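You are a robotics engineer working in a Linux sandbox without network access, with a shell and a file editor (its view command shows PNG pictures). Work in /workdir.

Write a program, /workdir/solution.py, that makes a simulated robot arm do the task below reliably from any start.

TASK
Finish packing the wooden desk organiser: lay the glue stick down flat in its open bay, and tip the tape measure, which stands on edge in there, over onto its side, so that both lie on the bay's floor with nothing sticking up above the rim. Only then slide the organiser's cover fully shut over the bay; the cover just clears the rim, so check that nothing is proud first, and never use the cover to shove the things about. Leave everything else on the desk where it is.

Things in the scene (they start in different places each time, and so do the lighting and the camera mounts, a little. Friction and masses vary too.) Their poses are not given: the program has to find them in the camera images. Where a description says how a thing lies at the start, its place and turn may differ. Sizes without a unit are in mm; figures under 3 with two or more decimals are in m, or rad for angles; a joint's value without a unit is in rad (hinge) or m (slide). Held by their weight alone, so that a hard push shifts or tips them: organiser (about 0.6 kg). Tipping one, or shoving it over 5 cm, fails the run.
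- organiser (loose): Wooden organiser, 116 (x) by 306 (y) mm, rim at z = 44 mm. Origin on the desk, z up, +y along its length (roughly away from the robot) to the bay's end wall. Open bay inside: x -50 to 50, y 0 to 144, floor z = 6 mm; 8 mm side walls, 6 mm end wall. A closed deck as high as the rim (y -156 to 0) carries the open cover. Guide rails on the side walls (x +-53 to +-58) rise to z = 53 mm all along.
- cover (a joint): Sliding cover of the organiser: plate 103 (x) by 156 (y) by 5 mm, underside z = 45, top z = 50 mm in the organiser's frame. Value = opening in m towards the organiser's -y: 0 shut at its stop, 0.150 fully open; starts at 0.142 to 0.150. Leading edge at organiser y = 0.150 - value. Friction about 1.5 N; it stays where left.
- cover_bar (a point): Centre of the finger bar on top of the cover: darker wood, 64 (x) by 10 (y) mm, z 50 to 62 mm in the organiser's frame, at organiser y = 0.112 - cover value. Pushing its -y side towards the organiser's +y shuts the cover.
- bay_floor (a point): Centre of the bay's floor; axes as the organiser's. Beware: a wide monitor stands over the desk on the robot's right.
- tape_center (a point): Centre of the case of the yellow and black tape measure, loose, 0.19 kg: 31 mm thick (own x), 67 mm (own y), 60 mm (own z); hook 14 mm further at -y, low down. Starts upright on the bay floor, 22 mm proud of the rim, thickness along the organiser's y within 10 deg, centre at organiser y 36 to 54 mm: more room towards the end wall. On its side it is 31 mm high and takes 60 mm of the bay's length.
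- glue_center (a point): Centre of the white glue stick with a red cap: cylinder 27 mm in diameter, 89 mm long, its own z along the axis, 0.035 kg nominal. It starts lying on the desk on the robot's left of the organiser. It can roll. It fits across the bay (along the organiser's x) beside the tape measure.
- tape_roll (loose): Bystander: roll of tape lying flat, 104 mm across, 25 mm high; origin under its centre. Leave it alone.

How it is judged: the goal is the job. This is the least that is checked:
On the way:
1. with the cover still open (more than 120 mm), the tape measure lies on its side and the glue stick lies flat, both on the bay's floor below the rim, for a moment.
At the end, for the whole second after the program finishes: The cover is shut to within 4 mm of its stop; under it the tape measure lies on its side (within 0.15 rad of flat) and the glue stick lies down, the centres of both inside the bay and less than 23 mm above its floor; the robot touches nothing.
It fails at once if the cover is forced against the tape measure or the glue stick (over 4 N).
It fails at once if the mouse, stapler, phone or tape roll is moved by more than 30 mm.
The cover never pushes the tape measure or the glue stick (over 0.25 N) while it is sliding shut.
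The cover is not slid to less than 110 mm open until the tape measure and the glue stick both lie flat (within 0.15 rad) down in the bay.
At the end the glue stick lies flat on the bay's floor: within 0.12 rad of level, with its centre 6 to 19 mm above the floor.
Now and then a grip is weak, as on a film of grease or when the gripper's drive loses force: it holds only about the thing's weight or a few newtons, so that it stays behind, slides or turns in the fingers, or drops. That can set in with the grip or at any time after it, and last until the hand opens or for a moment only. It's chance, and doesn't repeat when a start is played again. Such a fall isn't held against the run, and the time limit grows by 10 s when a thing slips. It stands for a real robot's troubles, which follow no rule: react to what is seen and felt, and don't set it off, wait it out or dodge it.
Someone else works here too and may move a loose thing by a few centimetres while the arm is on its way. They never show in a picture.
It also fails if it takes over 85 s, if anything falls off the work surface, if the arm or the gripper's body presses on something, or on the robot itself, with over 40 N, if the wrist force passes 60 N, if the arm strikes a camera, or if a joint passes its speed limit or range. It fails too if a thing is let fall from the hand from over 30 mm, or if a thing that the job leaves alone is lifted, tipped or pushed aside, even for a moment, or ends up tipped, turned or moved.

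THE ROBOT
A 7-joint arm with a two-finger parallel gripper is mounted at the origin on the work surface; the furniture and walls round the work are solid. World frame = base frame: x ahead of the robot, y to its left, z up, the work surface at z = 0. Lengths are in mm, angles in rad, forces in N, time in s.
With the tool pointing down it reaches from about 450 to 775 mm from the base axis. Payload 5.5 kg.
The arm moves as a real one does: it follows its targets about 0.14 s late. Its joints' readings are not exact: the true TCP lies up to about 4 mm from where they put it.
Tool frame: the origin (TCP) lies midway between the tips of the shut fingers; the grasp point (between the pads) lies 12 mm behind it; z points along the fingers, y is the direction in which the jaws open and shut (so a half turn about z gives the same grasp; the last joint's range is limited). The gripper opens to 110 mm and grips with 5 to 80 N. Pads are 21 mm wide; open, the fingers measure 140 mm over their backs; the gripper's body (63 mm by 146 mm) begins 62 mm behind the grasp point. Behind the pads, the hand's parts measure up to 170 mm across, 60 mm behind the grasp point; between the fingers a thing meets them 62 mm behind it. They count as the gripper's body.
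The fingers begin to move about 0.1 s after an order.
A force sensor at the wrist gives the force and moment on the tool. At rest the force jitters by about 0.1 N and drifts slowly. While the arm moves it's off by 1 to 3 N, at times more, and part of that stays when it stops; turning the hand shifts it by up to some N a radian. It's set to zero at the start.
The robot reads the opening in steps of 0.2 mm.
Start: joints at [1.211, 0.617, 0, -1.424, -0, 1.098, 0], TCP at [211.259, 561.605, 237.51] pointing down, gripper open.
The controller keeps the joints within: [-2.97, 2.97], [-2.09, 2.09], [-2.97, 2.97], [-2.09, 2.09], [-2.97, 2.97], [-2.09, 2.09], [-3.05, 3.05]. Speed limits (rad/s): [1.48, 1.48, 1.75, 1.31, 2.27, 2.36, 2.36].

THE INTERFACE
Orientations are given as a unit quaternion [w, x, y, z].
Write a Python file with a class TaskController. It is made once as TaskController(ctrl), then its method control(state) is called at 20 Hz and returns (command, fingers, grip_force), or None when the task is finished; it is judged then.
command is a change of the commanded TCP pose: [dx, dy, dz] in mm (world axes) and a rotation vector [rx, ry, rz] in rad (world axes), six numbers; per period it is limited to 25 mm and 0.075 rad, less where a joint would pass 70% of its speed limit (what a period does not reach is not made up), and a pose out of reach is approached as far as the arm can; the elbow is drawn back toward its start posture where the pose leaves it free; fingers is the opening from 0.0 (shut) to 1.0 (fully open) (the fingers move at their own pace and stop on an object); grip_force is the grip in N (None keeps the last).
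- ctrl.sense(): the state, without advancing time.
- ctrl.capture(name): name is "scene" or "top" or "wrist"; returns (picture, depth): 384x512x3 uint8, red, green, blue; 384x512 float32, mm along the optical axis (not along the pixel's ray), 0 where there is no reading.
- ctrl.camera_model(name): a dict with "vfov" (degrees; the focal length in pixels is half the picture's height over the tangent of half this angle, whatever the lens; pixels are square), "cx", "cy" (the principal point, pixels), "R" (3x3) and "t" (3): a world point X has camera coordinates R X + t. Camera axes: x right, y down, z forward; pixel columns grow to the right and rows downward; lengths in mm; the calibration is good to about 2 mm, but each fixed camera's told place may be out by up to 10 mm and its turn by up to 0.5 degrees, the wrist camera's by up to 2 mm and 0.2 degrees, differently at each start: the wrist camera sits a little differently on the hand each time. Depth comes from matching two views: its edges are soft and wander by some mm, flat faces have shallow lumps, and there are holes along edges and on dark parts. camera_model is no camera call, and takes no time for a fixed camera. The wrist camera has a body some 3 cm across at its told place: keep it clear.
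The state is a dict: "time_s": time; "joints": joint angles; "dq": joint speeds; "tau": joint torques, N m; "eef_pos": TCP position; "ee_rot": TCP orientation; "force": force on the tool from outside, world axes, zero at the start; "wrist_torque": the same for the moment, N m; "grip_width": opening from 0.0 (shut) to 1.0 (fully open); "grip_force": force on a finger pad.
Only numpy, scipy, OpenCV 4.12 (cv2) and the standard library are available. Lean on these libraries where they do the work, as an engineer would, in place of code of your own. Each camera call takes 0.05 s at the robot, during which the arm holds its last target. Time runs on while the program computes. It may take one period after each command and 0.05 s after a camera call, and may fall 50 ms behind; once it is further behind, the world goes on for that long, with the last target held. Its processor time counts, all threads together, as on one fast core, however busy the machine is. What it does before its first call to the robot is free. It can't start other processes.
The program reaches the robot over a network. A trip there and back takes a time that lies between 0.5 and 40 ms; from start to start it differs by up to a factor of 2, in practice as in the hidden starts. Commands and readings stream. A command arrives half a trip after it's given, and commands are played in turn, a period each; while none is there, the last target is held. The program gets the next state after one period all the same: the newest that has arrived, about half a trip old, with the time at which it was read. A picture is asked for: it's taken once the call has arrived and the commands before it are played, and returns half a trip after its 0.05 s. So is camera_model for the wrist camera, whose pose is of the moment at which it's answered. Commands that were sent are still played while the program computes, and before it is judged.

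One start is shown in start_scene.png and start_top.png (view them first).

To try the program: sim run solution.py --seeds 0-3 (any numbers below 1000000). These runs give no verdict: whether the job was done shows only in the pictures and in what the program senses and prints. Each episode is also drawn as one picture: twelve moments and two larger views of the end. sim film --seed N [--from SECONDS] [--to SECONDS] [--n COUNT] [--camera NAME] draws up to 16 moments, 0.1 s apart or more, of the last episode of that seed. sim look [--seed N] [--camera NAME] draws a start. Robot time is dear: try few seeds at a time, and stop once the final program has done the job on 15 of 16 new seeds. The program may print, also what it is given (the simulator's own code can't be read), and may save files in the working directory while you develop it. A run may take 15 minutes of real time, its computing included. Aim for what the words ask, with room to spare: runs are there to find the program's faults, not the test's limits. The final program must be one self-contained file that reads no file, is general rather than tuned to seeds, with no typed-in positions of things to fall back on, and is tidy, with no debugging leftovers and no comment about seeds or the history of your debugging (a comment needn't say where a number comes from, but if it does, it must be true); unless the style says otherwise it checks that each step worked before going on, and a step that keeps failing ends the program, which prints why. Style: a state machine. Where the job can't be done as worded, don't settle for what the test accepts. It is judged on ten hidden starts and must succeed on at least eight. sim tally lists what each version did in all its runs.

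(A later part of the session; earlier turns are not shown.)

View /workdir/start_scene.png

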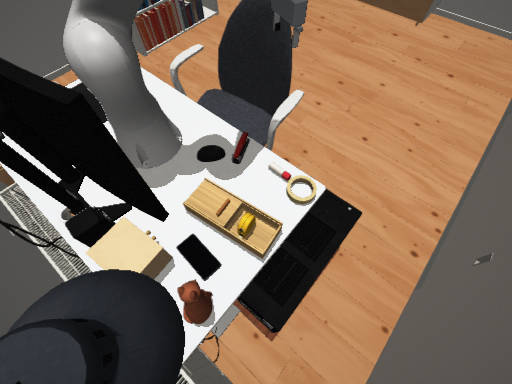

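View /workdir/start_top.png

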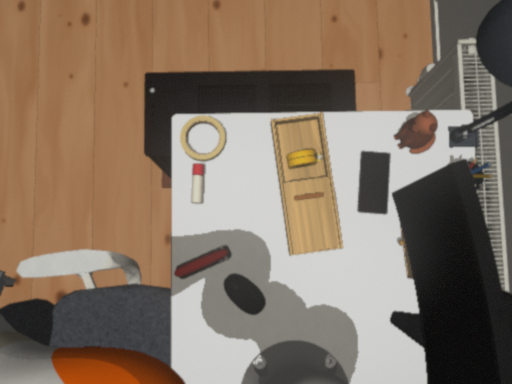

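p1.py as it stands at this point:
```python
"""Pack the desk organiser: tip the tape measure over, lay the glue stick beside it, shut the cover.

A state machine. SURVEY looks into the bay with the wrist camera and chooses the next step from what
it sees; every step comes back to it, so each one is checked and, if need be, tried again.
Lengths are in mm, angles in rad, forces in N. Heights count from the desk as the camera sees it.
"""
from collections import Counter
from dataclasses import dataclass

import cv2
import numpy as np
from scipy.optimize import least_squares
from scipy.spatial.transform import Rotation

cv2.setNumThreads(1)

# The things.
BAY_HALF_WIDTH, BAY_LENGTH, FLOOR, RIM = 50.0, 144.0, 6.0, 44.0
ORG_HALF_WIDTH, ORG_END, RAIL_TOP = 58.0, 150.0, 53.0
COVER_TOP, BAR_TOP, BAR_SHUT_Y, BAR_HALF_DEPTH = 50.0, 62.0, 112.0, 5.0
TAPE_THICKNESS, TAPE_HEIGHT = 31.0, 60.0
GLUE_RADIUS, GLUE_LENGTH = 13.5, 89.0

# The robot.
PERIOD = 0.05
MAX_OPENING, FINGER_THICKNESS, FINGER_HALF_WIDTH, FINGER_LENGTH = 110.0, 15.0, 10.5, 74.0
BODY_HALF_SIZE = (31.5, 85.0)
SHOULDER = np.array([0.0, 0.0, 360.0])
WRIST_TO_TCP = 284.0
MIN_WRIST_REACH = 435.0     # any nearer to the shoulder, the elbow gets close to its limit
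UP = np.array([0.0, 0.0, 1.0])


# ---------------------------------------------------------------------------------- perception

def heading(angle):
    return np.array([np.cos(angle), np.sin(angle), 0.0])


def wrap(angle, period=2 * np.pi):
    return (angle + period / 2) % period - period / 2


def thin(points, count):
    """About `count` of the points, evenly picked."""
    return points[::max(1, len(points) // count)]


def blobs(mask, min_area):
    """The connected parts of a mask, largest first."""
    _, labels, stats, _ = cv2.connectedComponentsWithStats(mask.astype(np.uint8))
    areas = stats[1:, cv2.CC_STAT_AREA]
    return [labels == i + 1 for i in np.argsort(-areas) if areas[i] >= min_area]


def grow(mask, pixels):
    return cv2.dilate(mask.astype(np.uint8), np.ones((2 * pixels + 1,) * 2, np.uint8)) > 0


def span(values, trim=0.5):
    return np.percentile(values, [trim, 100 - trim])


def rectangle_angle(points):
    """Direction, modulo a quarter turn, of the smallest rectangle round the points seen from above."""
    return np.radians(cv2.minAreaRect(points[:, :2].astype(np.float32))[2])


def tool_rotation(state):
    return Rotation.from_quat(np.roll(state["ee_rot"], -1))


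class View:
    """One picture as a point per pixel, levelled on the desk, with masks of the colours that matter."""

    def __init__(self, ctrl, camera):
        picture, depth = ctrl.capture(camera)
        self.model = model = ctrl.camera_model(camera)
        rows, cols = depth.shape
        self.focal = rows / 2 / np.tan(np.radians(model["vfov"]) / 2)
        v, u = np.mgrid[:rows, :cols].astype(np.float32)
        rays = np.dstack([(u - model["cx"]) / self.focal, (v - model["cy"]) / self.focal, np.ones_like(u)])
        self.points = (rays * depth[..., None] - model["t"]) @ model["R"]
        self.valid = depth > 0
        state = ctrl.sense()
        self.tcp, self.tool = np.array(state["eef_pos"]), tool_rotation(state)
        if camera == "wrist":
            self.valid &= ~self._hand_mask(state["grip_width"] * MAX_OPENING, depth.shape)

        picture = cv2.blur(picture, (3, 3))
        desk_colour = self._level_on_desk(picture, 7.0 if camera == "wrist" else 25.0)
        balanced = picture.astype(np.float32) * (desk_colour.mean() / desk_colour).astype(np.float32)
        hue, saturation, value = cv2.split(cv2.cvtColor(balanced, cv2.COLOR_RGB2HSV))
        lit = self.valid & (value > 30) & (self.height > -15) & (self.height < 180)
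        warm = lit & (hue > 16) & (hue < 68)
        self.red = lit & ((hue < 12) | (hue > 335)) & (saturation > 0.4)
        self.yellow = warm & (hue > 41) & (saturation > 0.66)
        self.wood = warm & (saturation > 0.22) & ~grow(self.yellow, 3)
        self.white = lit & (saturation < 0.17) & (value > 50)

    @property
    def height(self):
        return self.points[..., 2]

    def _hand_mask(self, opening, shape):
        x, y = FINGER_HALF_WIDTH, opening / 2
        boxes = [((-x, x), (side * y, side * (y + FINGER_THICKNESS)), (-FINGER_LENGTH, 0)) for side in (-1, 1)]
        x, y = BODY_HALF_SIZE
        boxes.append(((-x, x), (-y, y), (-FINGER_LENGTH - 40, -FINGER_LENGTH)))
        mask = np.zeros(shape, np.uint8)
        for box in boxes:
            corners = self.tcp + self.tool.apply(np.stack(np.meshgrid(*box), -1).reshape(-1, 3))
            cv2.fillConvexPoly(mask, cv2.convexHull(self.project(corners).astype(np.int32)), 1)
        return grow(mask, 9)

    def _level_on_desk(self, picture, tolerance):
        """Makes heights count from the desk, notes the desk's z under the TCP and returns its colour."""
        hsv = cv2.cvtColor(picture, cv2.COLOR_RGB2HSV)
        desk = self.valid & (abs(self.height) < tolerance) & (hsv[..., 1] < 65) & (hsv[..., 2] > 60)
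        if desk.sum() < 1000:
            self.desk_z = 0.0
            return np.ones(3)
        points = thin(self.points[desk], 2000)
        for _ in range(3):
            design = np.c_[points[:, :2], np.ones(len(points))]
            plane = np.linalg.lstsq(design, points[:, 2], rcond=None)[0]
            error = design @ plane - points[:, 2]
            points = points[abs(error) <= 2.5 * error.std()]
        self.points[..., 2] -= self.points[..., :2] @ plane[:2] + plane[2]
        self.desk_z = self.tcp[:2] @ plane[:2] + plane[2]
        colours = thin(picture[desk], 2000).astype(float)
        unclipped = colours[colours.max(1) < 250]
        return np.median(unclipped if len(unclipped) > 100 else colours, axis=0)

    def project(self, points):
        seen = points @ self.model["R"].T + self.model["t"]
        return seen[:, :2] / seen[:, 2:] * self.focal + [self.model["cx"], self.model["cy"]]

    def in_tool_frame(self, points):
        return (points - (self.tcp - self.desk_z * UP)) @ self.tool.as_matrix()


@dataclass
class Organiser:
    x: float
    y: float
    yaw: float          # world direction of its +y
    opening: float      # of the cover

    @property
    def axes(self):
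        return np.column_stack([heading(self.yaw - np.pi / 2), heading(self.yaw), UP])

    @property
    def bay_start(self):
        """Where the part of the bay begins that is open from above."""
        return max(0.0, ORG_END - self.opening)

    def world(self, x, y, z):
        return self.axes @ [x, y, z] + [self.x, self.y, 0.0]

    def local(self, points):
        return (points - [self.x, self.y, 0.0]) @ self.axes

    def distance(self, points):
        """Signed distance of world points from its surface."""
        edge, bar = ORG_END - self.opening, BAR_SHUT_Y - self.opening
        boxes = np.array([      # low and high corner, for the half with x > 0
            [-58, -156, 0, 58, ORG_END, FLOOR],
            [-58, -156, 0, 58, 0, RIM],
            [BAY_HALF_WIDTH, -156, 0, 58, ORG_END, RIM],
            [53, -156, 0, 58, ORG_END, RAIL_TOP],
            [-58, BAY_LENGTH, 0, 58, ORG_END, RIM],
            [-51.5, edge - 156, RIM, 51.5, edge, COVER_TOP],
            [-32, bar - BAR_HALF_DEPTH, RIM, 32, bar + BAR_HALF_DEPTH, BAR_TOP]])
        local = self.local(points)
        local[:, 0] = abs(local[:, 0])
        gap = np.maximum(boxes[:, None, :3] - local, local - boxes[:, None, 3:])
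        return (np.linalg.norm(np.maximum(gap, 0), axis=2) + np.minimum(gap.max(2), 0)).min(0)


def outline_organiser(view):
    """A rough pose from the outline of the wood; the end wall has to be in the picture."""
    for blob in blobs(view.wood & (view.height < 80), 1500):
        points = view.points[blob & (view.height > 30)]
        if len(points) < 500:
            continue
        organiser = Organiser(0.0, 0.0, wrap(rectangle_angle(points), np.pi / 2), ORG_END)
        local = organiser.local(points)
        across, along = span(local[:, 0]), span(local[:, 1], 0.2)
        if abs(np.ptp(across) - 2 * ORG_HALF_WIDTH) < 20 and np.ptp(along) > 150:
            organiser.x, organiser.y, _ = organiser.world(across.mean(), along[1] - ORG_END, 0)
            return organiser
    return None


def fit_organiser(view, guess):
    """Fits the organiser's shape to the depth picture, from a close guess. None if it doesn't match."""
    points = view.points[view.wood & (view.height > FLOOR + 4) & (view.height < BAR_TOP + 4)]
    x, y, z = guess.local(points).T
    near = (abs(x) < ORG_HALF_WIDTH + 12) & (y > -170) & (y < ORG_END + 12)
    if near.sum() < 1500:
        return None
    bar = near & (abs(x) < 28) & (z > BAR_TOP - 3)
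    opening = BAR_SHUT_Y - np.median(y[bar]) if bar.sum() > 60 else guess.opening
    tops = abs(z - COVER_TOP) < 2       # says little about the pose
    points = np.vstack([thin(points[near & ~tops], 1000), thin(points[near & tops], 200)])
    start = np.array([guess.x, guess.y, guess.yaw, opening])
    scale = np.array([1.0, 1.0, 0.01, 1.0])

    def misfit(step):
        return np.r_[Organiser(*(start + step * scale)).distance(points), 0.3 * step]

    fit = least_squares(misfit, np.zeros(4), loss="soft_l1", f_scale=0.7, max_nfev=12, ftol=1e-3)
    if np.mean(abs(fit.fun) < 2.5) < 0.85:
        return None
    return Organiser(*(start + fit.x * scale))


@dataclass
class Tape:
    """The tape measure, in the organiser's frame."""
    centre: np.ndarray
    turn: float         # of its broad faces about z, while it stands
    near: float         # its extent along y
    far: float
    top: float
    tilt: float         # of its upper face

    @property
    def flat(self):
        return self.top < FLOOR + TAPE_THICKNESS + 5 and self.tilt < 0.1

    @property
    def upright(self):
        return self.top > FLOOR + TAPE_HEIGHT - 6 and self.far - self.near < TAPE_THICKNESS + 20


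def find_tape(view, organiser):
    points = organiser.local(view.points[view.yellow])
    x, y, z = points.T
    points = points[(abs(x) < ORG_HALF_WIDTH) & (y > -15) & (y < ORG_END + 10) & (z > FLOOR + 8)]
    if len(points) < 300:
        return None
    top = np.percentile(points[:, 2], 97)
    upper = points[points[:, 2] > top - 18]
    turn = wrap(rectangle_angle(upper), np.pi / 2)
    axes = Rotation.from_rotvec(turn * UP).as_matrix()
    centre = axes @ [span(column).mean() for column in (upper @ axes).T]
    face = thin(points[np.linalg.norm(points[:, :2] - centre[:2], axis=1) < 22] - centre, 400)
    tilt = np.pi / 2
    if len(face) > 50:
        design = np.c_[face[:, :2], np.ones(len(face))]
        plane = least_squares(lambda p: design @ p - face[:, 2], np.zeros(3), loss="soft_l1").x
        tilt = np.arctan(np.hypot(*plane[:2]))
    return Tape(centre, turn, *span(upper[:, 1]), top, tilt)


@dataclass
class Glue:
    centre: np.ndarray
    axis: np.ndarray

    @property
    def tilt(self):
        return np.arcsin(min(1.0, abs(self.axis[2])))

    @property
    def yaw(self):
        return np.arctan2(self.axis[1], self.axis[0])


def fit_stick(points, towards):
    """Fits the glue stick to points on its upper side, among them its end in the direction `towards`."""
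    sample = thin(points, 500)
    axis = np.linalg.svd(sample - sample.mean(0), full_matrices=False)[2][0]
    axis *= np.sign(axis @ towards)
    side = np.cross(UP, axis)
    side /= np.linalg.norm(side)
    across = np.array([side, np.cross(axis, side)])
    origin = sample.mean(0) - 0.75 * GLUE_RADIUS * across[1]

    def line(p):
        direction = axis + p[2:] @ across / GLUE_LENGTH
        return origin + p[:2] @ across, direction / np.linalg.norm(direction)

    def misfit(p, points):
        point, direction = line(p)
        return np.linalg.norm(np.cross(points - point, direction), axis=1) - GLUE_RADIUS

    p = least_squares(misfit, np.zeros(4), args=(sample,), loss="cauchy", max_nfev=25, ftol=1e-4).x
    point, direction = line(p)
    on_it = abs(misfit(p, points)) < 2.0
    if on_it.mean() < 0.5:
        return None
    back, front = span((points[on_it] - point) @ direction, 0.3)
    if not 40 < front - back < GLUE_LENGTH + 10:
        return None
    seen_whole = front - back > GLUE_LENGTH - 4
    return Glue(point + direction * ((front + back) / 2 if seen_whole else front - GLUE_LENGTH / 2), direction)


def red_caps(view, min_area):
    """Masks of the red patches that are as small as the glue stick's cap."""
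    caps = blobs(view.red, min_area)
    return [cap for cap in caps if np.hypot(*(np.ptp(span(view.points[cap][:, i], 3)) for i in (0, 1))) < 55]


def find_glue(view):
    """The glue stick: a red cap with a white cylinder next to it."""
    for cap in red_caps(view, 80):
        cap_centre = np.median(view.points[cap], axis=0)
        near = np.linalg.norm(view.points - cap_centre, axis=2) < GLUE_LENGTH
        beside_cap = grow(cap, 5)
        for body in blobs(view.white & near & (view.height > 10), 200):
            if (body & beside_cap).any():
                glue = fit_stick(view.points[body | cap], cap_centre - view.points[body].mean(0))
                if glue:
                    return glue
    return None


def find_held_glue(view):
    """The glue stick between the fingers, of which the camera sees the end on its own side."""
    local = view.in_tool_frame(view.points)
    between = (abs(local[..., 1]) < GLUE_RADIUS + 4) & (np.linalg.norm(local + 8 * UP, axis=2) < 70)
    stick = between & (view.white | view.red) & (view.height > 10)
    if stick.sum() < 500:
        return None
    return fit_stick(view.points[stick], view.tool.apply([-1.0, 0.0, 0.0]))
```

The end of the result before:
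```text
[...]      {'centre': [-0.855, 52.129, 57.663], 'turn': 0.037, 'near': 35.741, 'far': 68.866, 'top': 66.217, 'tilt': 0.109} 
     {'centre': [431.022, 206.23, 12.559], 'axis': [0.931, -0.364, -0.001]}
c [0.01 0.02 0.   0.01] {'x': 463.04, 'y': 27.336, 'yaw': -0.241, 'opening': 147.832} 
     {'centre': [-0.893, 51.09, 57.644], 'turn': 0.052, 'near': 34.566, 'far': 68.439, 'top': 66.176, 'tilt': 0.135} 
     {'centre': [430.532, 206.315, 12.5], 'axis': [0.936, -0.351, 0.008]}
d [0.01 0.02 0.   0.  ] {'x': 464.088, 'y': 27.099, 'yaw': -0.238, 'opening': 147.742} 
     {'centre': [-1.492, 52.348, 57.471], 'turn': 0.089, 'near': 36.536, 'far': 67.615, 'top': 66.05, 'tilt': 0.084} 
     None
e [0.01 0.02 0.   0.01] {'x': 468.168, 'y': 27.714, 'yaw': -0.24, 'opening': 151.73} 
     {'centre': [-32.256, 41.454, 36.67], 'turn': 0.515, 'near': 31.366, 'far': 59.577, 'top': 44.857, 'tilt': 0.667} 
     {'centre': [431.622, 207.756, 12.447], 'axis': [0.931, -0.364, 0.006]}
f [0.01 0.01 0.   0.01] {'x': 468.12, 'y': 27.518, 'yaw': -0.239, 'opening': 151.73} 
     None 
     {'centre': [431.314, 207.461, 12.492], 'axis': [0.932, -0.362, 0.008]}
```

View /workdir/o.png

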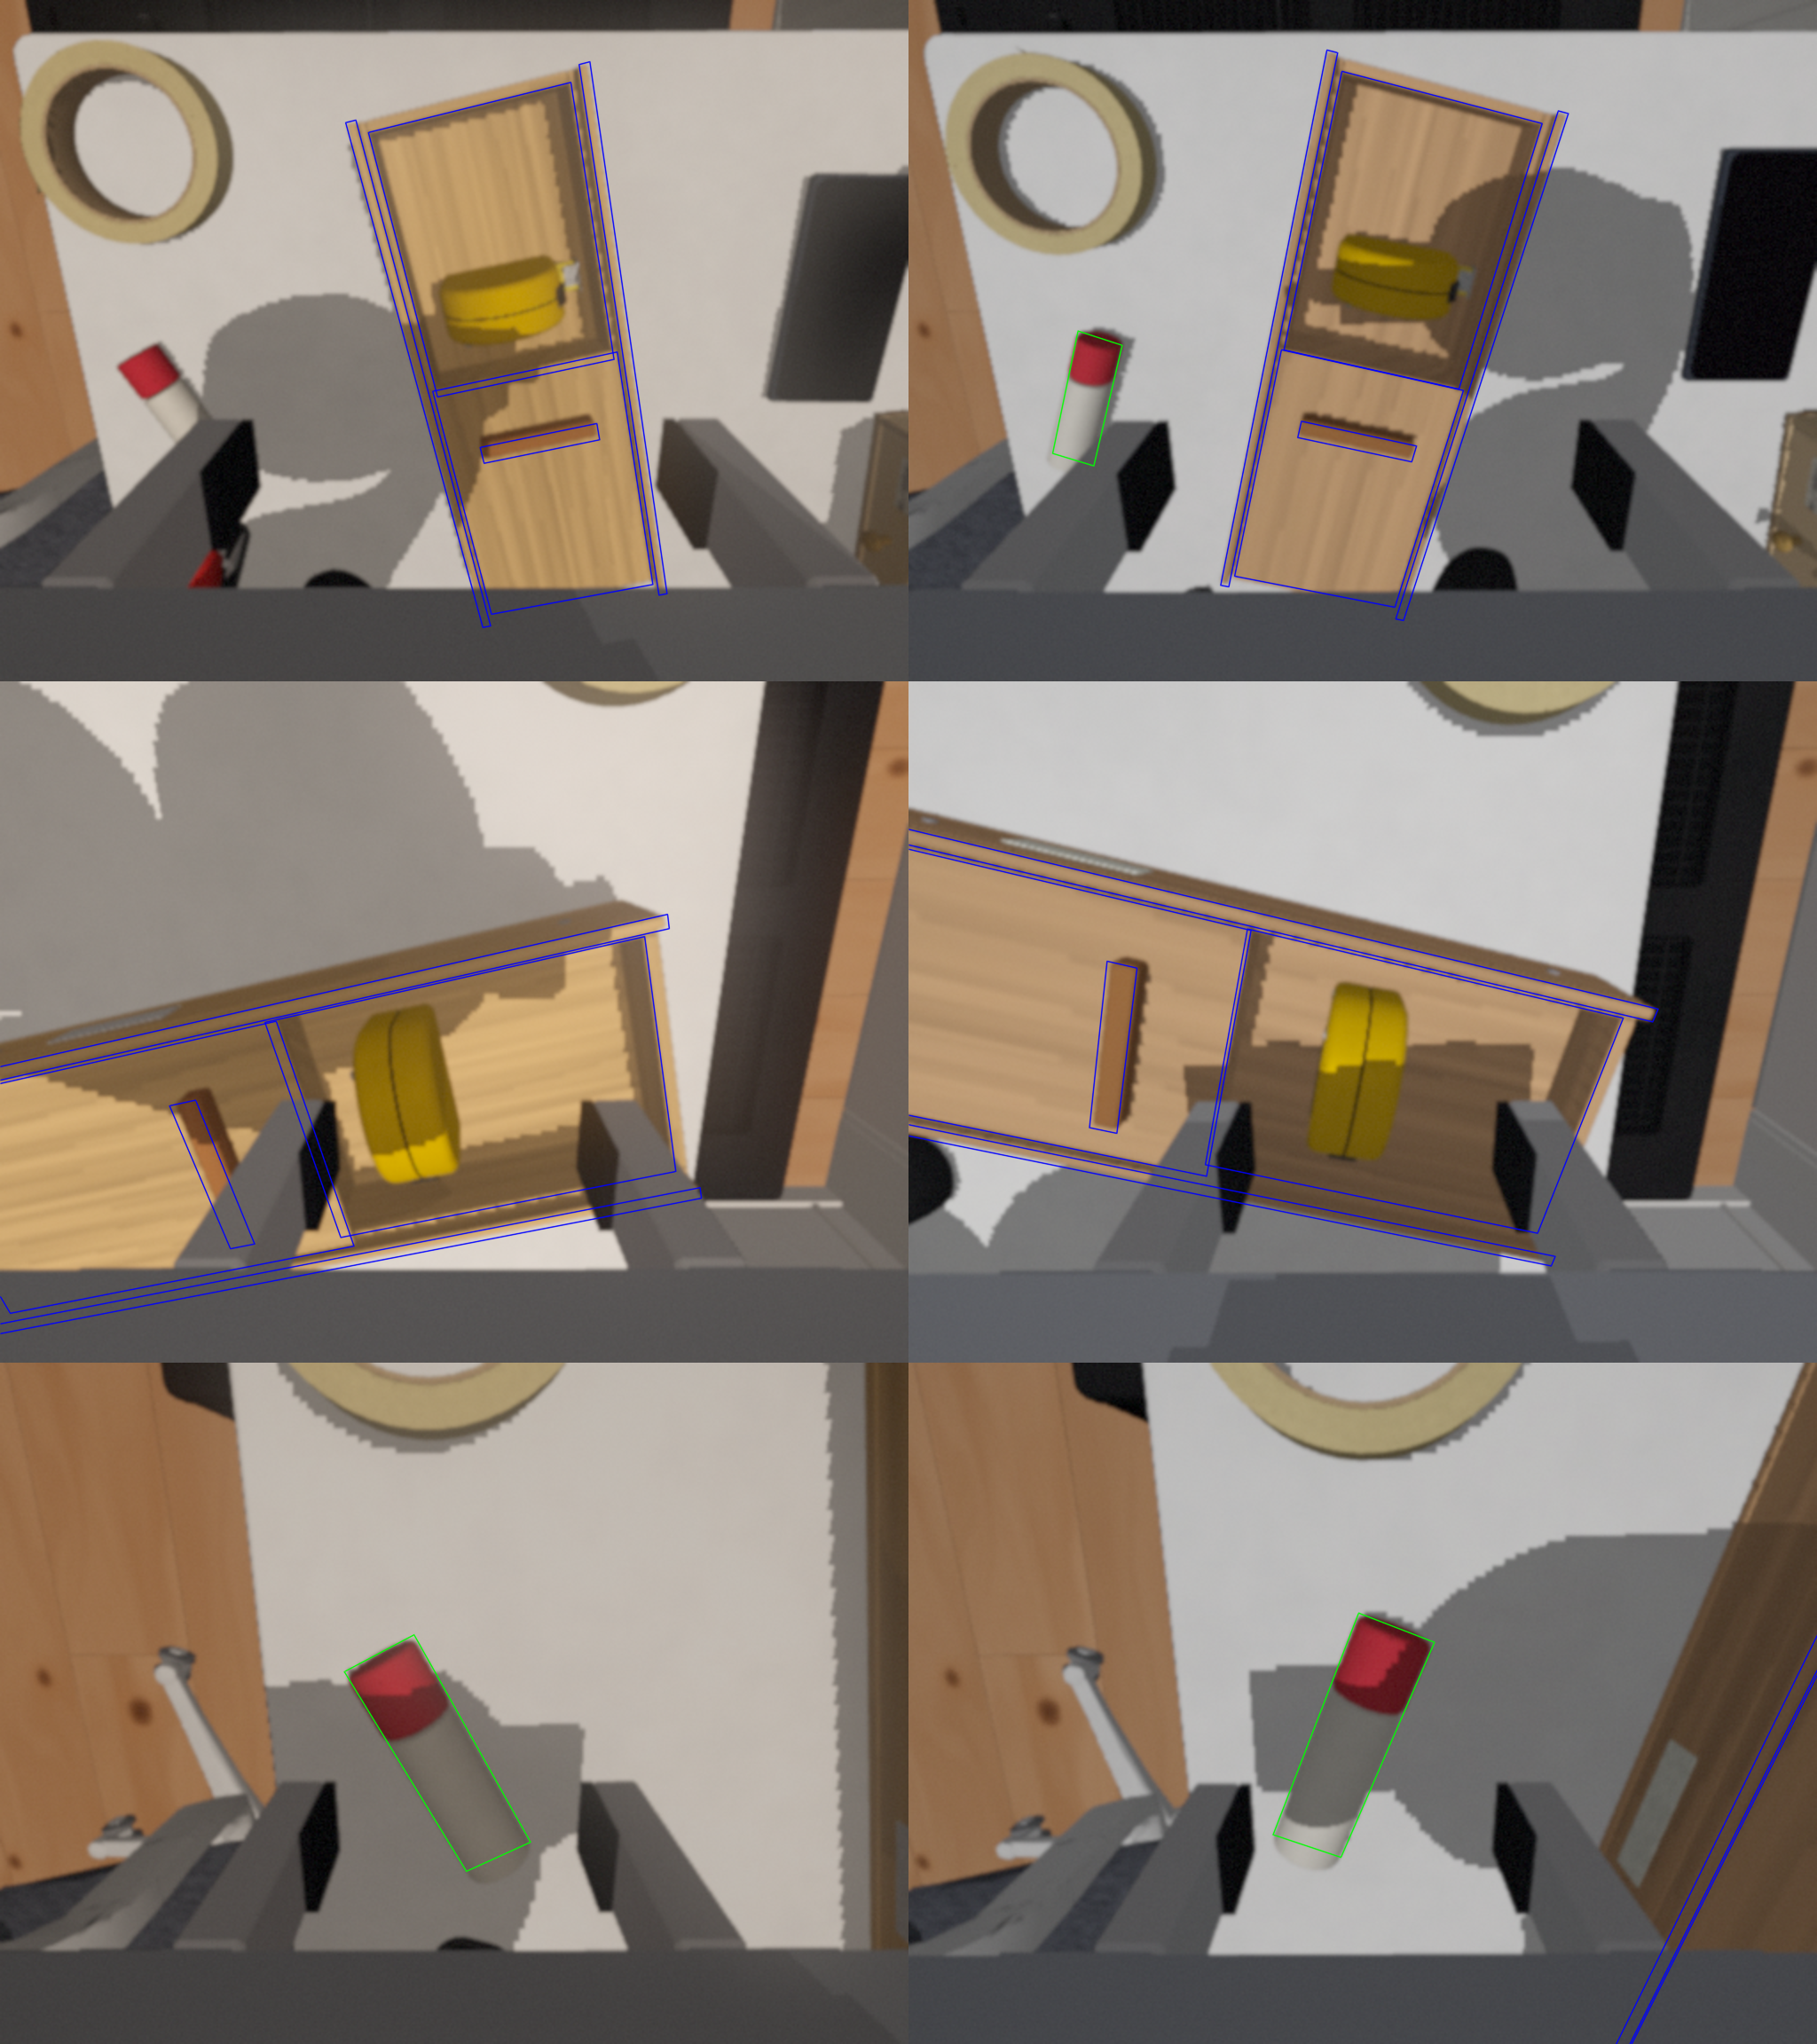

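```bash
cd /workdir; python3 - <<'E'
s=open('p1.py').read()
a=s.index('def fit_organiser'); b=s.index('@dataclass\nclass Tape')
s=s[:a]+'''def fit_organiser(view, last):
    """Fits the organiser's shape to the depth picture; it may have moved since `last`. None if it won't match."""
    points = view.points[view.wood & (view.height > FLOOR + 4) & (view.height < BAR_TOP + 4)]
    x, y, z = last.local(points).T
    near = (abs(x) < ORG_HALF_WIDTH + 45) & (y > -200) & (y < ORG_END + 45)
    if near.sum() < 1500:
        return None
    bar = points[near & (z > BAR_TOP - 3)]
    tops = abs(z - COVER_TOP) < 2       # say little about the pose
    points = np.vstack([thin(points[near & ~tops], 1000), thin(points[near & tops], 200)])

    def shifted(guess, along):
        moved = Organiser(*guess.world(0, along, 0)[:2], guess.yaw, last.opening)
        if len(bar) > 60:
            moved.opening = np.clip(BAR_SHUT_Y - np.median(moved.local(bar)[:, 1]), 0, ORG_END)
        return moved

    guesses = [shifted(guess, along) for guess in (last, outline_organiser(view)) if guess
               for along in sorted(range(-48, 49, 6), key=abs)]
    best = min(guesses, key=lambda guess: np.minimum(abs(guess.distance(points[::3])), 6).mean())
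    points = points[best.distance(points) < 10]
    start, scale = np.array(astuple(best)), np.array([1.0, 1.0, 0.01, 1.0])

    def misfit(step):
        return np.r_[Organiser(*(start + step * scale)).distance(points), 0.3 * step]

    fit = least_squares(misfit, np.zeros(4), loss="soft_l1", f_scale=0.7, max_nfev=12, ftol=1e-3)
    if len(points) < 700 or np.mean(abs(fit.fun) < 2.5) < 0.85:
        return None
    return Organiser(*(start + fit.x * scale))


'''+s[b:]
s=s.replace('import dataclass','import astuple, dataclass')
s=s.replace('''UP = np.array([0.0, 0.0, 1.0])
''','''UP = np.array([0.0, 0.0, 1.0])

# The plan.
FAST, SLOW, CREEP = 250.0, 35.0, 8.0    # mm/s: in free space, near things, into the cover's stop
LOOK_HEIGHT, TRAVEL_HEIGHT = 150.0, 80.0
MONITOR_CLEARANCE = 140.0               # from the middle of the wrist
GRIP_FORCE, BUMP_FORCE = 20.0, 6.0
GRIP_DEPTH = 8.0                        # of the finger tips below the glue stick's axis
ROOM_FOR_GLUE = 2 * (GLUE_RADIUS + FINGER_THICKNESS) + 9
SHUT_TOLERANCE = 2.5
MAX_TRIES = 5
''')
s+='''
def count_proud(view, organiser):
    """Number of pixels in the open bay that reach up to the rim."""
    x, y, z = organiser.local(view.points[view.valid]).T
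    inside = (abs(x) < BAY_HALF_WIDTH - 6) & (y > organiser.bay_start + 7) & (y < BAY_LENGTH - 6)
    return np.count_nonzero(inside & (z > RIM - 2))


def room_beside(view, glue, shift):
    """Free distance to either side of the glue stick's axis, for fingers `shift` along it from its centre."""
    grasp = glue.centre + shift * glue.axis
    points = view.points[view.valid & (view.height > max(grasp[2] - GRIP_DEPTH - 1, 4))] - grasp
    along, across = abs(points @ heading(glue.yaw)), abs(points @ heading(glue.yaw + np.pi / 2))
    in_the_way = np.sort(across[(along < FINGER_HALF_WIDTH + 4) & (across > GLUE_RADIUS + 6)])
    return in_the_way[12] if len(in_the_way) > 12 else np.inf


def find_monitor(view):
    """Plan view of whatever stands at the arm's height on the robot's right."""
    solid = ~grow(~view.valid, 1) & (cv2.morphologyEx(view.height, cv2.MORPH_GRADIENT, np.ones((3, 3))) < 30)
    points = view.points[solid & (view.height > 200)]
    return thin(points[(points[:, 0] > 200) & (points[:, 1] < 0), :2], 3000)


# ---------------------------------------------------------------------------------- state machine

class GiveUp(Exception):
    """The job can't go on; the message says why."""


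class TaskController:
    """Each state is a generator that yields one pose change per period and returns the next state."""

    def __init__(self, ctrl):
        self.ctrl = ctrl
        self.state = ctrl.sense()
        self.position, self.rotation = np.array(self.state["eef_pos"]), tool_rotation(self.state)   # as commanded
        self.opening = MAX_OPENING
        self.desk_z = 0.0
        self.monitor = np.empty((0, 2))
        self.organiser = self.tape = self.glue_seen_at = None
        self.tries = Counter()
        self.machine = self.run()

    def control(self, state):
        self.state = state
        change = next(self.machine, None)
        return None if change is None else (change, self.opening / MAX_OPENING, GRIP_FORCE)

    def run(self):
        step = self.locate
        try:
            while step:
                self.report(step.__name__.upper())
                self.tries[step.__name__] += 1
                if step != self.survey and self.tries[step.__name__] > MAX_TRIES:
                    raise GiveUp(f"{step.__name__} keeps failing")
                step = yield from step()
            self.report("done: both things lie in the bay and the cover is shut")
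        except GiveUp as reason:
            self.report(f"giving up: {reason}")
            yield from self.rise()

    def report(self, text):
        print(f"{self.state['time_s']:5.1f} s  {text}")

    # ------------------------------------------------------------------------------ states

    def locate(self):
        """Finds the organiser, the glue stick and the monitor roughly, from above."""
        yield from self.wait(PERIOD)
        view = View(self.ctrl, "top")
        self.organiser = outline_organiser(view)
        if not self.organiser:
            self.report("the organiser is not to be seen")
            return self.locate
        self.monitor = find_monitor(view)
        caps = [np.median(view.points[cap], axis=0) for cap in red_caps(view, 25)]
        self.glue_seen_at = next((cap for cap in caps if cap[2] < 40), None)
        return self.survey

    def survey(self):
        """Looks into the bay and decides what is to be done next."""
        yield from self.rise()
        self.opening = MAX_OPENING
        view = yield from self.view_organiser()
        organiser = self.organiser
        if organiser.opening < SHUT_TOLERANCE and self.tries["shut_cover"]:
            return None
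        if organiser.opening < 110:
            if not self.tries["shut_cover"]:
                raise GiveUp("the cover is partly shut over an unpacked bay")
            self.report(f"the cover is still {organiser.opening:.1f} mm open")
            return self.shut_cover

        self.tape = tape = find_tape(view, organiser)
        if not tape:
            raise GiveUp("the tape measure is not in the bay")
        if tape.upright:
            return self.tip_tape
        if not tape.flat:
            return self.drag_tape
        glue = find_glue(view)
        if glue:
            self.glue_seen_at = glue.centre
            x, y, z = organiser.local(glue.centre)
            in_bay = abs(x) < BAY_HALF_WIDTH and 0 < y < BAY_LENGTH
            if in_bay and z < FLOOR + GLUE_RADIUS + 4 and glue.tilt < 0.1:
                if count_proud(view, organiser) < 30:
                    return self.shut_cover
                return self.look_again
            if in_bay:
                return self.pick_glue
        return self.pick_glue if np.ptp(self.free_stretch()) >= ROOM_FOR_GLUE else self.make_room

    def look_again(self):
        self.report("something seems to stand proud of the rim")
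        yield from self.wait(0.3)
        return self.survey

    def tip_tape(self):
        """Pushes the top of the tape measure over towards the end of the bay that has room for it."""
        tape, organiser = self.tape, self.organiser
        if BAY_LENGTH - tape.far > TAPE_HEIGHT + 4:
            side = 1
        elif tape.near - organiser.bay_start > TAPE_HEIGHT + 4:
            side = -1
        else:
            yield from self.slide_tape(-1, 25)
            return self.survey
        yaw = organiser.yaw + tape.turn
        push = side * heading(yaw)
        start = organiser.world(*tape.centre[:2], COVER_TOP + 5) - push * (TAPE_THICKNESS / 2 + FINGER_HALF_WIDTH + 6)
        if not (yield from self.lower_fingers(start, yaw)):
            return self.survey
        # The fingers rise with the spot that they touch, or their friction would hold that edge down.
        for forward, up in ((4, 0), (24, 7), (48, 7)):
            if not (yield from self.push(start + forward * push + up * UP, SLOW)):
                break
        return self.survey

    def drag_tape(self):
        """Pulls a tape measure that leans on something away from it, with the finger tips on its face."""
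        tape, organiser = self.tape, self.organiser
        self.opening = 0.0
        spot = organiser.world(*tape.middle)
        yield from self.go(spot[:2], TRAVEL_HEIGHT, organiser.yaw)
        yield from self.push(spot + 14 * UP, SLOW)
        yield from self.push(spot - 6 * UP, CREEP, limit=2.5)
        yield from self.push(self.here + organiser.axes @ tape.downhill * 20 - 3 * UP, SLOW / 2, limit=10)
        return self.survey

    def make_room(self):
        """Slides the lying tape measure to the nearer end of the bay, so that the fingers fit in beside it."""
        ahead, behind = BAY_LENGTH - self.tape.far, self.tape.near - self.organiser.bay_start
        if behind > 2 * FINGER_HALF_WIDTH + 10:
            yield from self.slide_tape(1, ahead - 1.5)
        else:
            yield from self.slide_tape(-1, self.tape.near - 1.5)
        return self.survey

    def pick_glue(self):
        """Grips the glue stick across its middle, wherever it lies, and lifts it."""
        view, glue = yield from self.view_glue()
        shift = max((0, 8, -8, 16, -16), key=lambda shift: min(room_beside(view, glue, shift), 40) - abs(shift) / 8)
        spare = room_beside(view, glue, shift) - GLUE_RADIUS - FINGER_THICKNESS
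        if spare < 3:
            self.report("there is no room for the fingers beside the glue stick")
            return self.survey
        self.opening = 2 * GLUE_RADIUS + min(spare, 20)
        grasp = glue.centre + shift * glue.axis - GRIP_DEPTH * UP
        rotation = self.hand_rotation(grasp, wrap(glue.yaw - np.pi / 4, np.pi) + np.pi / 4)
        grasp[2] = max(grasp[2], 4.5) + abs(rotation.as_matrix()[2, 1]) * GLUE_RADIUS

        yield from self.glide(np.r_[grasp[:2], max(TRAVEL_HEIGHT - 10, grasp[2] + 35)], FAST, rotation)
        if not (yield from self.push(grasp + 32 * UP, 2 * SLOW)):
            return self.retry_pick("the fingers met something")
        again = find_glue((yield from self.look()))
        if not again or np.linalg.norm(again.centre - glue.centre) > 6:
            return self.retry_pick("the glue stick has moved")
        if not (yield from self.push(grasp, SLOW)):
            return self.retry_pick("the fingers met something")
        yield from self.settle()
        self.opening = 0.0
        yield from self.wait(0.6)
        if self.holding():
            yield from self.glide(np.r_[grasp[:2], max(TRAVEL_HEIGHT, grasp[2] + 30)], FAST / 2, stop=self.lost)
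        if not self.holding():
            self.opening = 2 * GLUE_RADIUS + min(spare, 20)
            yield from self.wait(0.3)
            return self.retry_pick("the glue stick is not in the hand")
        return self.place_glue

    def retry_pick(self, reason):
        self.report(reason)
        return self.pick_glue

    def place_glue(self):
        """Lays the held glue stick across the bay, in the free stretch beside the tape measure."""
        view = yield from self.look()
        glue = find_held_glue(view)
        height = self.here[2]
        for _ in range(MAX_TRIES):
            if not self.holding():
                return self.glue_dropped()
            if not glue:
                view = yield from self.look()
                glue = find_held_glue(view)
                continue
            # Line the stick itself up over its place, from where it sits in the hand; then look again.
            lowest = glue.centre[2] - GLUE_RADIUS - GLUE_LENGTH / 2 * abs(glue.axis[2])
            height = max(height, self.here[2] + RAIL_TOP + 12 - lowest)
            in_hand = view.in_tool_frame(glue.centre)
            target = self.organiser.world(0, np.mean(self.free_stretch()), FLOOR + GLUE_RADIUS)
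            rotation = self.hand_rotation(target, self.organiser.yaw + np.pi / 2)
            target -= rotation.apply(in_hand)
            if np.linalg.norm((target - self.here)[:2]) < 4 and height - self.here[2] < 3:
                break
            yield from self.glide(np.r_[self.here[:2], height], FAST / 2, stop=self.lost)
            if not (yield from self.glide(np.r_[target[:2], height], FAST, rotation, stop=self.lost)):
                return self.glue_dropped()
            view = yield from self.look()
            if not self.track_organiser(view):
                view = yield from self.view_organiser()
            self.tape = find_tape(view, self.organiser) or self.tape
            glue = find_held_glue(view)
        else:
            raise GiveUp("the glue stick can't be lined up over the bay")

        target[2] = max(target[2], FLOOR + 2.5)
        yield from self.glide(np.r_[target[:2], height - 5], SLOW, rotation)
        if (yield from self.push(target + 4 * UP, SLOW, stop=self.lost)):
            yield from self.push(target - 1.5 * UP, CREEP, limit=3, stop=self.lost)
        yield from self.settle()
        self.opening = 2 * GLUE_RADIUS + 6
        yield from self.wait(0.5)
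        self.glue_seen_at = self.here
        return self.survey

    def glue_dropped(self):
        self.report("the glue stick has slipped out")
        self.glue_seen_at = self.here
        return self.survey

    def shut_cover(self):
        """Pushes the finger bar until the cover meets its stop."""
        organiser = self.organiser
        behind_bar = BAR_SHUT_Y - BAR_HALF_DEPTH - FINGER_HALF_WIDTH
        start = organiser.world(0, behind_bar - organiser.opening - 8, COVER_TOP + 4)
        lean = self.hand_rotation(start, organiser.yaw).as_matrix()[2]
        height = start[2] = start[2] + abs(lean[0]) * FINGER_HALF_WIDTH + abs(lean[1]) * FINGER_THICKNESS
        if not (yield from self.lower_fingers(start, organiser.yaw)):
            return self.survey
        organiser = self.organiser
        if (yield from self.push(organiser.world(0, behind_bar - 7, height), 1.5 * SLOW)):
            yield from self.push(organiser.world(0, behind_bar - 5, height), CREEP)
            yield from self.push(organiser.world(0, behind_bar + 2.5, height), CREEP, limit=2.0)
        organiser.opening = max(0.0, behind_bar - organiser.local(self.here)[1])
        yield from self.glide(self.here - 5 * heading(organiser.yaw), SLOW)
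        return self.survey

    # ------------------------------------------------------------------------------ shared steps

    def free_stretch(self):
        """The longer of the two stretches of the bay, along its y, that the tape measure leaves free."""
        return max((self.organiser.bay_start, self.tape.near), (self.tape.far, BAY_LENGTH), key=np.ptp)

    def slide_tape(self, side, distance):
        """Pushes the tape measure, low down, along the bay: `side` is +1 towards the end wall, -1 away."""
        tape, organiser = self.tape, self.organiser
        edge, wall = (tape.near, organiser.bay_start) if side > 0 else (tape.far, BAY_LENGTH)
        x = np.clip(tape.centre[0], -20, 20)
        y = edge - side * min(abs(edge - wall) / 2, FINGER_HALF_WIDTH + 9)
        if (yield from self.lower_fingers(organiser.world(x, y, FLOOR + 12), organiser.yaw)):
            end = edge + side * (distance - FINGER_HALF_WIDTH)
            yield from self.push(organiser.world(x, end, FLOOR + 12), SLOW, limit=3.5)
            yield from self.glide(self.here - 4 * side * heading(organiser.yaw), SLOW)

    def lower_fingers(self, spot, yaw):
        """Brings the shut fingers down to a spot at the organiser, unless a last look shows a change there."""
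        self.opening = 0.0
        before = self.organiser
        yield from self.glide(np.r_[spot[:2], TRAVEL_HEIGHT], FAST, self.hand_rotation(spot, yaw))
        view = yield from self.look()
        if not self.track_organiser(view):
            self.report("the organiser is not where it was")
            return False
        shift = np.linalg.norm(self.organiser.world(*before.local(spot)) - spot)
        tape = find_tape(view, self.organiser)
        if tape and self.tape.upright:
            shift = max(shift, np.linalg.norm((tape.centre - self.tape.centre)[:2]))
        if shift > 5:
            self.report(f"things have moved by {shift:.0f} mm")
            return False
        return (yield from self.push(spot, SLOW))

    def track_organiser(self, view):
        found = fit_organiser(view, self.organiser)
        self.organiser = found or self.organiser
        return found is not None

    def view_organiser(self):
        """Takes a picture of the whole bay and updates the organiser's pose from it."""
        for height in (LOOK_HEIGHT, LOOK_HEIGHT + 50, LOOK_HEIGHT + 100):
            aim = self.organiser.world(0, 65 if self.organiser.opening > 110 else 110, 0)
            yield from self.go(aim[:2], height, self.organiser.yaw)
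            view = yield from self.look()
            if self.track_organiser(view):
                return view
            self.organiser = outline_organiser(view) or self.organiser
        raise GiveUp("the organiser can't be made out")

    def view_glue(self):
        """Searches for the glue stick and returns a picture from straight above it, with its pose."""
        yield from self.rise()
        self.opening = MAX_OPENING
        spots = [(self.organiser.world(x, y, 0), 220) for x, y in ((-140, 50), (-140, -20), (0, 50))]
        if self.glue_seen_at is not None:
            spots.insert(0, (self.glue_seen_at, 120))
        for spot, height in spots:
            for _ in range(3):
                yield from self.go(spot[:2], height, 0.0)
                view = yield from self.look()
                glue = find_glue(view)
                if not glue:
                    break
                self.glue_seen_at = glue.centre
                if height < LOOK_HEIGHT and np.linalg.norm((glue.centre - spot)[:2]) < 45:
                    return view, glue
                spot, height = glue.centre, 120
        raise GiveUp("the glue stick is not to be found")

    def holding(self):
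        return abs(self.state["grip_width"] * MAX_OPENING - 2 * GLUE_RADIUS) < 5

    def lost(self):
        return not self.holding()

    # ------------------------------------------------------------------------------ motion

    @property
    def here(self):
        """The commanded TCP position, its height counted from the desk."""
        return self.position - self.desk_z * UP

    def hand_rotation(self, point, yaw):
        """The hand pointing down with its camera towards `yaw`, leaning as far as monitor and elbow demand."""
        wrist = point[:2].copy()
        if len(self.monitor):
            away = wrist - self.monitor[np.argmin(np.linalg.norm(self.monitor - wrist, axis=1))]
            wrist += away * max(0.0, MONITOR_CLEARANCE / np.linalg.norm(away) - 1)
        rise = point[2] + WRIST_TO_TCP - SHOULDER_HEIGHT
        wrist *= max(1.0, np.sqrt(max(0.0, MIN_WRIST_REACH ** 2 - rise ** 2)) / np.linalg.norm(wrist))
        lean = Rotation.from_rotvec(np.cross(UP, np.r_[wrist - point[:2], 0.0]) / WRIST_TO_TCP)
        return lean * Rotation.from_euler("yz", [np.pi, yaw])

    def wait(self, seconds):
        for _ in range(round(seconds / PERIOD)):
            yield np.zeros(6)

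    def glide(self, point, speed, rotation=None, stop=None):
        """Moves in a straight line with ramped speed. False if `stop` ended it early."""
        shift = point - self.here
        turn = np.zeros(3) if rotation is None else (rotation * self.rotation.inv()).as_rotvec()
        periods = max(np.linalg.norm(shift) / speed, np.linalg.norm(turn) / TURN_SPEED) / PERIOD
        if periods < 0.01:
            return True
        ramp = int(np.ceil(speed / ACCELERATION / PERIOD))
        shares = np.convolve(np.ones(int(np.ceil(periods))), np.ones(ramp))
        for share in shares / shares.sum():
            if stop and stop():
                return False
            self.position = self.position + share * shift
            self.rotation = Rotation.from_rotvec(share * turn) * self.rotation
            yield np.r_[share * shift, share * turn]
        return True

    def push(self, point, speed, limit=BUMP_FORCE, stop=None):
        """Glides while feeling the way. If the force changes by `limit`, holds where the arm is and returns False."""
        force = np.array(self.state["force"])

        def blocked():
            return np.linalg.norm(self.state["force"] - force) > limit or (stop and stop())

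        if (yield from self.glide(point, speed, stop=blocked)):
            return True
        back = self.state["eef_pos"] - self.position
        self.position = self.position + back
        yield np.r_[back, np.zeros(3)]
        return False

    def settle(self):
        """Waits for the arm to arrive, and makes up what the speed limits took from the commands."""
        for _ in range(3):
            for _ in range(10):
                yield np.zeros(6)
                error = self.position - self.state["eef_pos"]
                twist = (self.rotation * tool_rotation(self.state).inv()).magnitude()
                if np.linalg.norm(error) < 0.4 and twist < 0.003:
                    return
            point, rotation = self.here, self.rotation
            self.position, self.rotation = np.array(self.state["eef_pos"]), tool_rotation(self.state)
            yield from self.glide(point, FAST / 2, rotation)

    def go(self, xy, height, yaw):
        point = np.r_[xy, height]
        yield from self.glide(point, FAST, self.hand_rotation(point, yaw))

    def rise(self):
        if self.here[2] < TRAVEL_HEIGHT:
            yield from self.glide(np.r_[self.here[:2], TRAVEL_HEIGHT], FAST / 2)

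    def look(self):
        """Comes to rest and takes a wrist picture."""
        yield from self.settle()
        view = View(self.ctrl, "wrist")
        self.desk_z = view.desk_z
        return view
'''
s=s.replace("SHOULDER = np.array([0.0, 0.0, 360.0])\nWRIST_TO_TCP = 284.0","SHOULDER_HEIGHT, WRIST_TO_TCP = 360.0, 284.0")
s=s.replace("LOOK_HEIGHT, TRAVEL","ACCELERATION, TURN_SPEED = 800.0, 1.1\nLOOK_HEIGHT, TRAVEL",1)
s=s.replace('''    tilt: float         # of its upper face
''','''    middle: np.ndarray  # of its upper face
    slope: np.ndarray   # of that face: its rise per mm along x and y

    @property
    def tilt(self):
        return np.arctan(np.linalg.norm(self.slope))

    @property
    def downhill(self):
        return np.r_[-self.slope, 0.0] / np.linalg.norm(self.slope)
''')
a=s.index("    face = thin(points[np.linalg"); b=s.index("@dataclass\nclass Glue")
s=s[:a]+'''    middle = np.median(points, axis=0)
    face = points - middle
    face = thin(face[np.argsort(np.hypot(face[:, 0], face[:, 1]))[:len(face) // 2]], 400)
    design = np.c_[face[:, :2], np.ones(len(face))]
    plane = least_squares(lambda p: design @ p - face[:, 2], np.zeros(3), loss="soft_l1").x
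    return Tape(centre, turn, *span(upper[:, 1]), top, middle + plane[2] * UP, plane[:2])


'''+s[b:]
open('solution.py','w').write(s)
E
cat > dbg.py <<'E'

# ---- development harness
import pickle, time as _t
np.set_printoptions(precision=2,suppress=True,linewidth=200)
_LOG={'v':[],'s':[]}; _ID=int(_t.time()*1e6)
def _r(o): return None if o is None else {k:np.round(v,2).tolist() for k,v in vars(o).items()}
class _Rec:
    def __init__(s,c): s.c=c; s.cap=None
    def capture(s,n): s.cap=s.c.capture(n); s.n=n; return s.cap
    def camera_model(s,n): s.m=s.c.camera_model(n); return s.m
    def sense(s):
        st=s.c.sense()
        if s.cap is not None: _LOG['v'].append((s.n,s.cap,s.m,st)); s.cap=None
        return st
def _w(f):
    def g(*a):
        o=f(*a); print('        #%d'%(len(_LOG['v'])-1),f.__name__,_r(o) if hasattr(o,'__dict__') or o is None else o); return o
    return g
fit_organiser,find_tape,find_glue,find_held_glue,count_proud=map(_w,(fit_organiser,find_tape,find_glue,find_held_glue,count_proud))
_Base=TaskController
class TaskController(_Base):
    def __init__(s,c): _Base.__init__(s,_Rec(c)); print('ID',_ID)
    def control(s,st):
        o=_Base.control(s,st)
        _LOG['s'].append(np.r_[st['time_s'],s.organiser.local(st['eef_pos']-s.desk_z*UP) if s.organiser else np.zeros(3),st['force']@s.organiser.axes if s.organiser else np.zeros(3),st['grip_width']*110,st['grip_force'],st['joints']])
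        if o is None: pickle.dump(_LOG,open('logs/%d.pkl'%_ID,'wb'))
        return o
    def push(s,*a,**k):
        o=yield from _Base.push(s,*a,**k)
        if not o: print('        stopped',s.state['time_s'],s.organiser.local(s.here),s.state['force'])
        return o
E
mkdir -p logs; cat > dev.sh <<'E'
cat solution.py dbg.py > dev.py; sim run dev.py --seeds $1
E
sh dev.sh 0-1
```

```text
seed 0: ran (30.67 s, 0.38 s of it while the program computed)
  peaks (forces smoothed over 0.04 s; joint_speed as a share of its limit): {'wrist_N': 3.17, 'joint_speed': 0.5}
  printed:
    ID 1799225271023946
      0.0 s  LOCATE
      0.1 s  SURVEY
            #1 fit_organiser {'x': 463.79, 'y': 27.24, 'yaw': -0.24, 'opening': 148.1}
            #1 find_tape {'centre': [-0.63, 50.9, 57.63], 'turn': 0.06, 'near': 34.28, 'far': 68.6, 'top': 66.11, 'middle': [-0.14, 59.79, 60.77], 'slope': [0.04, -0.46]}
      3.2 s  TIP_TAPE
            #2 fit_organiser {'x': 462.94, 'y': 27.28, 'yaw': -0.24, 'opening': 147.58}
            #2 find_tape {'centre': [-0.1, 51.37, 57.77], 'turn': 0.07, 'near': 35.16, 'far': 68.72, 'top': 66.21, 'middle': [-0.66, 57.01, 63.52], 'slope': [0.04, -0.17]}
      6.6 s  SURVEY
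            #3 fit_organiser {'x': 463.47, 'y': 27.71, 'yaw': -0.24, 'opening': 148.24}
            #3 find_tape {'centre': [-0.31, 99.87, 30.11], 'turn': 0.05, 'near': 69.54, 'far': 130.0, 'top': 37.72, 'middle': [0.16, 99.7, 36.5], 'slope': [-0.01, -0.01]}
            #3 find_glue None
      7.7 s  PICK_GLUE
            #4 find_glue {'centre': [431.05, 207.79, 12.4], 'axis': [0.93, -0.36, 0.02]}
            #5 find_glue {'centre': [430.3, 207.9, 12.6], 'axis': [0.93, -0.36, 0.01]}
     13.3 s  PLACE_GLUE
            #6 find_held_glue {'centre': [430.45, 206.94, 87.36], 'axis': [0.93, -0.36, 0.01]}
            #7 fit_organiser {'x': 463.57, 'y': 26.73, 'yaw': -0.24, 'opening': 147.56}
            #7 find_tape {'centre': [-2.24, 101.74, 29.27], 'turn': 0.12, 'near': 69.98, 'far': 133.17, 'top': 37.59, 'middle': [-10.86, 97.11, 36.44], 'slope': [0.03, 0.01]}
            #7 find_held_glue {'centre': [497.9, 19.17, 87.7], 'axis': [0.23, 0.97, 0.01]}
     19.0 s  SURVEY
            #8 fit_organiser {'x': 463.58, 'y': 27.51, 'yaw': -0.24, 'opening': 148.22}
            #8 find_tape {'centre': [-0.54, 100.19, 30.62], 'turn': 0.04, 'near': 70.18, 'far': 129.91, 'top': 37.8, 'middle': [-0.28, 99.92, 36.48], 'slope': [-0.0, -0.0]}
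            #8 find_glue {'centre': [497.71, 19.56, 18.67], 'axis': [0.23, 0.97, 0.0]}
            #8 count_proud 0
     21.8 s  SHUT_COVER
            #9 fit_organiser {'x': 463.32, 'y': 28.09, 'yaw': -0.24, 'opening': 148.26}
            #9 find_tape None
            stopped 27.9 [ 0.05 96.54 55.37] [-1.66 -0.42  1.05]
     28.1 s  SURVEY
            #10 fit_organiser {'x': 464.33, 'y': 27.54, 'yaw': -0.24, 'opening': 0.55}
     29.2 s  done: both things lie in the bay and the cover is shut
seed 1: ran (39.81 s, 0.53 s of it while the program computed)
  peaks (forces smoothed over 0.04 s; joint_speed as a share of its limit): {'wrist_N': 2.98, 'joint_speed': 0.55}
  printed:
    ID 1799225271024511
      0.0 s  LOCATE
      0.1 s  SURVEY
            #1 fit_organiser {'x': 458.71, 'y': -6.87, 'yaw': 0.23, 'opening': 143.93}
            #1 find_tape {'centre': [-3.93, 43.0, 57.57], 'turn': -0.03, 'near': 26.86, 'far': 59.7, 'top': 66.0, 'middle': [-4.51, 51.62, 60.7], 'slope': [0.06, -0.48]}
      3.1 s  TIP_TAPE
            #2 fit_organiser {'x': 458.3, 'y': -6.69, 'yaw': 0.23, 'opening': 143.96}
            #2 find_tape {'centre': [-3.16, 42.75, 57.46], 'turn': -0.0, 'near': 26.41, 'far': 59.04, 'top': 65.92, 'middle': [-3.26, 48.23, 63.51], 'slope': [0.01, -0.16]}
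      6.5 s  SURVEY
            #3 fit_organiser {'x': 458.58, 'y': -6.85, 'yaw': 0.23, 'opening': 143.95}
            #3 find_tape {'centre': [-0.35, 91.56, 30.76], 'turn': 0.05, 'near': 61.94, 'far': 121.92, 'top': 37.66, 'middle': [0.97, 91.55, 36.35], 'slope': [-0.0, 0.0]}
            #3 find_glue {'centre': [423.25, 204.59, 12.44], 'axis': [0.88, 0.48, 0.01]}
      7.6 s  MAKE_ROOM
            #4 fit_organiser {'x': 457.54, 'y': -6.93, 'yaw': 0.23, 'opening': 143.1}
            #4 find_tape {'centre': [-0.07, 91.85, 29.88], 'turn': -0.01, 'near': 61.93, 'far': 121.81, 'top': 37.58, 'middle': [0.68, 92.18, 36.42], 'slope': [-0.0, 0.01]}
     11.5 s  SURVEY
            #5 fit_organiser {'x': 458.42, 'y': -6.83, 'yaw': 0.23, 'opening': 143.92}
            #5 find_tape {'centre': [-1.56, 110.06, 30.75], 'turn': 0.02, 'near': 80.89, 'far': 139.25, 'top': 37.63, 'middle': [-0.48, 109.19, 36.43], 'slope': [-0.01, 0.01]}
            #5 find_glue {'centre': [422.98, 204.44, 12.46], 'axis': [0.89, 0.46, 0.01]}
     13.0 s  PICK_GLUE
            #6 find_glue {'centre': [423.22, 206.8, 12.46], 'axis': [0.88, 0.47, 0.01]}
            #7 find_glue {'centre': [422.71, 206.06, 12.35], 'axis': [0.89, 0.46, 0.01]}
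     18.8 s  PLACE_GLUE
            #8 find_held_glue {'centre': [421.88, 208.02, 87.18], 'axis': [0.89, 0.46, 0.0]}
            #9 fit_organiser {'x': 456.56, 'y': -8.93, 'yaw': 0.23, 'opening': 143.11}
            #9 find_tape {'centre': [-1.03, 111.7, 29.07], 'turn': 0.02, 'near': 81.71, 'far': 141.4, 'top': 37.45, 'middle': [-11.78, 108.89, 36.32], 'slope': [0.04, 0.01]}
            #9 find_held_glue {'centre': [501.15, 3.29, 87.34], 'axis': [-0.23, 0.97, 0.01]}
     24.1 s  SURVEY
            #10 fit_organiser {'x': 458.55, 'y': -6.96, 'yaw': 0.23, 'opening': 143.88}
            #10 find_tape {'centre': [-1.37, 110.08, 30.4], 'turn': 0.01, 'near': 81.08, 'far': 139.13, 'top': 37.58, 'middle': [-0.85, 108.68, 36.33], 'slope': [-0.0, 0.01]}
            #10 find_glue {'centre': [501.06, 2.49, 18.38], 'axis': [-0.23, 0.97, 0.01]}
            #10 count_proud 0
     26.9 s  SHUT_COVER
            #11 fit_organiser {'x': 373.34, 'y': -25.81, 'yaw': 0.23, 'opening': 57.15}
            #11 find_tape None
     28.1 s  things have moved by 87 mm
     28.1 s  SURVEY
            #12 fit_organiser {'x': 458.79, 'y': -6.38, 'yaw': 0.23, 'opening': 143.94}
            #12 find_tape {'centre': [-1.13, 110.24, 31.35], 'turn': -0.0, 'near': 81.51, 'far': 139.02, 'top': 37.66, 'middle': [-0.69, 108.64, 36.43], 'slope': [-0.0, 0.0]}
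            #12 find_glue {'centre': [501.19, 2.72, 18.28], 'axis': [-0.24, 0.97, 0.01]}
            #12 count_proud 0
     29.2 s  SHUT_COVER
            #13 fit_organiser {'x': 460.56, 'y': -5.84, 'yaw': 0.23, 'opening': 146.71}
            #13 find_tape None
     35.4 s  SURVEY
            #14 fit_organiser {'x': 469.1, 'y': -4.02, 'yaw': 0.23, 'opening': 6.47}
     36.6 s  the cover is still 6.5 mm open
     36.6 s  SHUT_COVER
            #15 fit_organiser {'x': 462.7, 'y': -5.42, 'yaw': 0.23, 'opening': 0.19}
            #15 find_tape None
     37.5 s  things have moved by 7 mm
     37.5 s  SURVEY
            #16 fit_organiser {'x': 463.12, 'y': -5.32, 'yaw': 0.23, 'opening': 0.28}
     38.5 s  done: both things lie in the bay and the cover is shut
seed 0 drawn, picture: /workdir/pics/film_20_0.png
seed 1 drawn, picture: /workdir/pics/film_20_1.png
2 run
```

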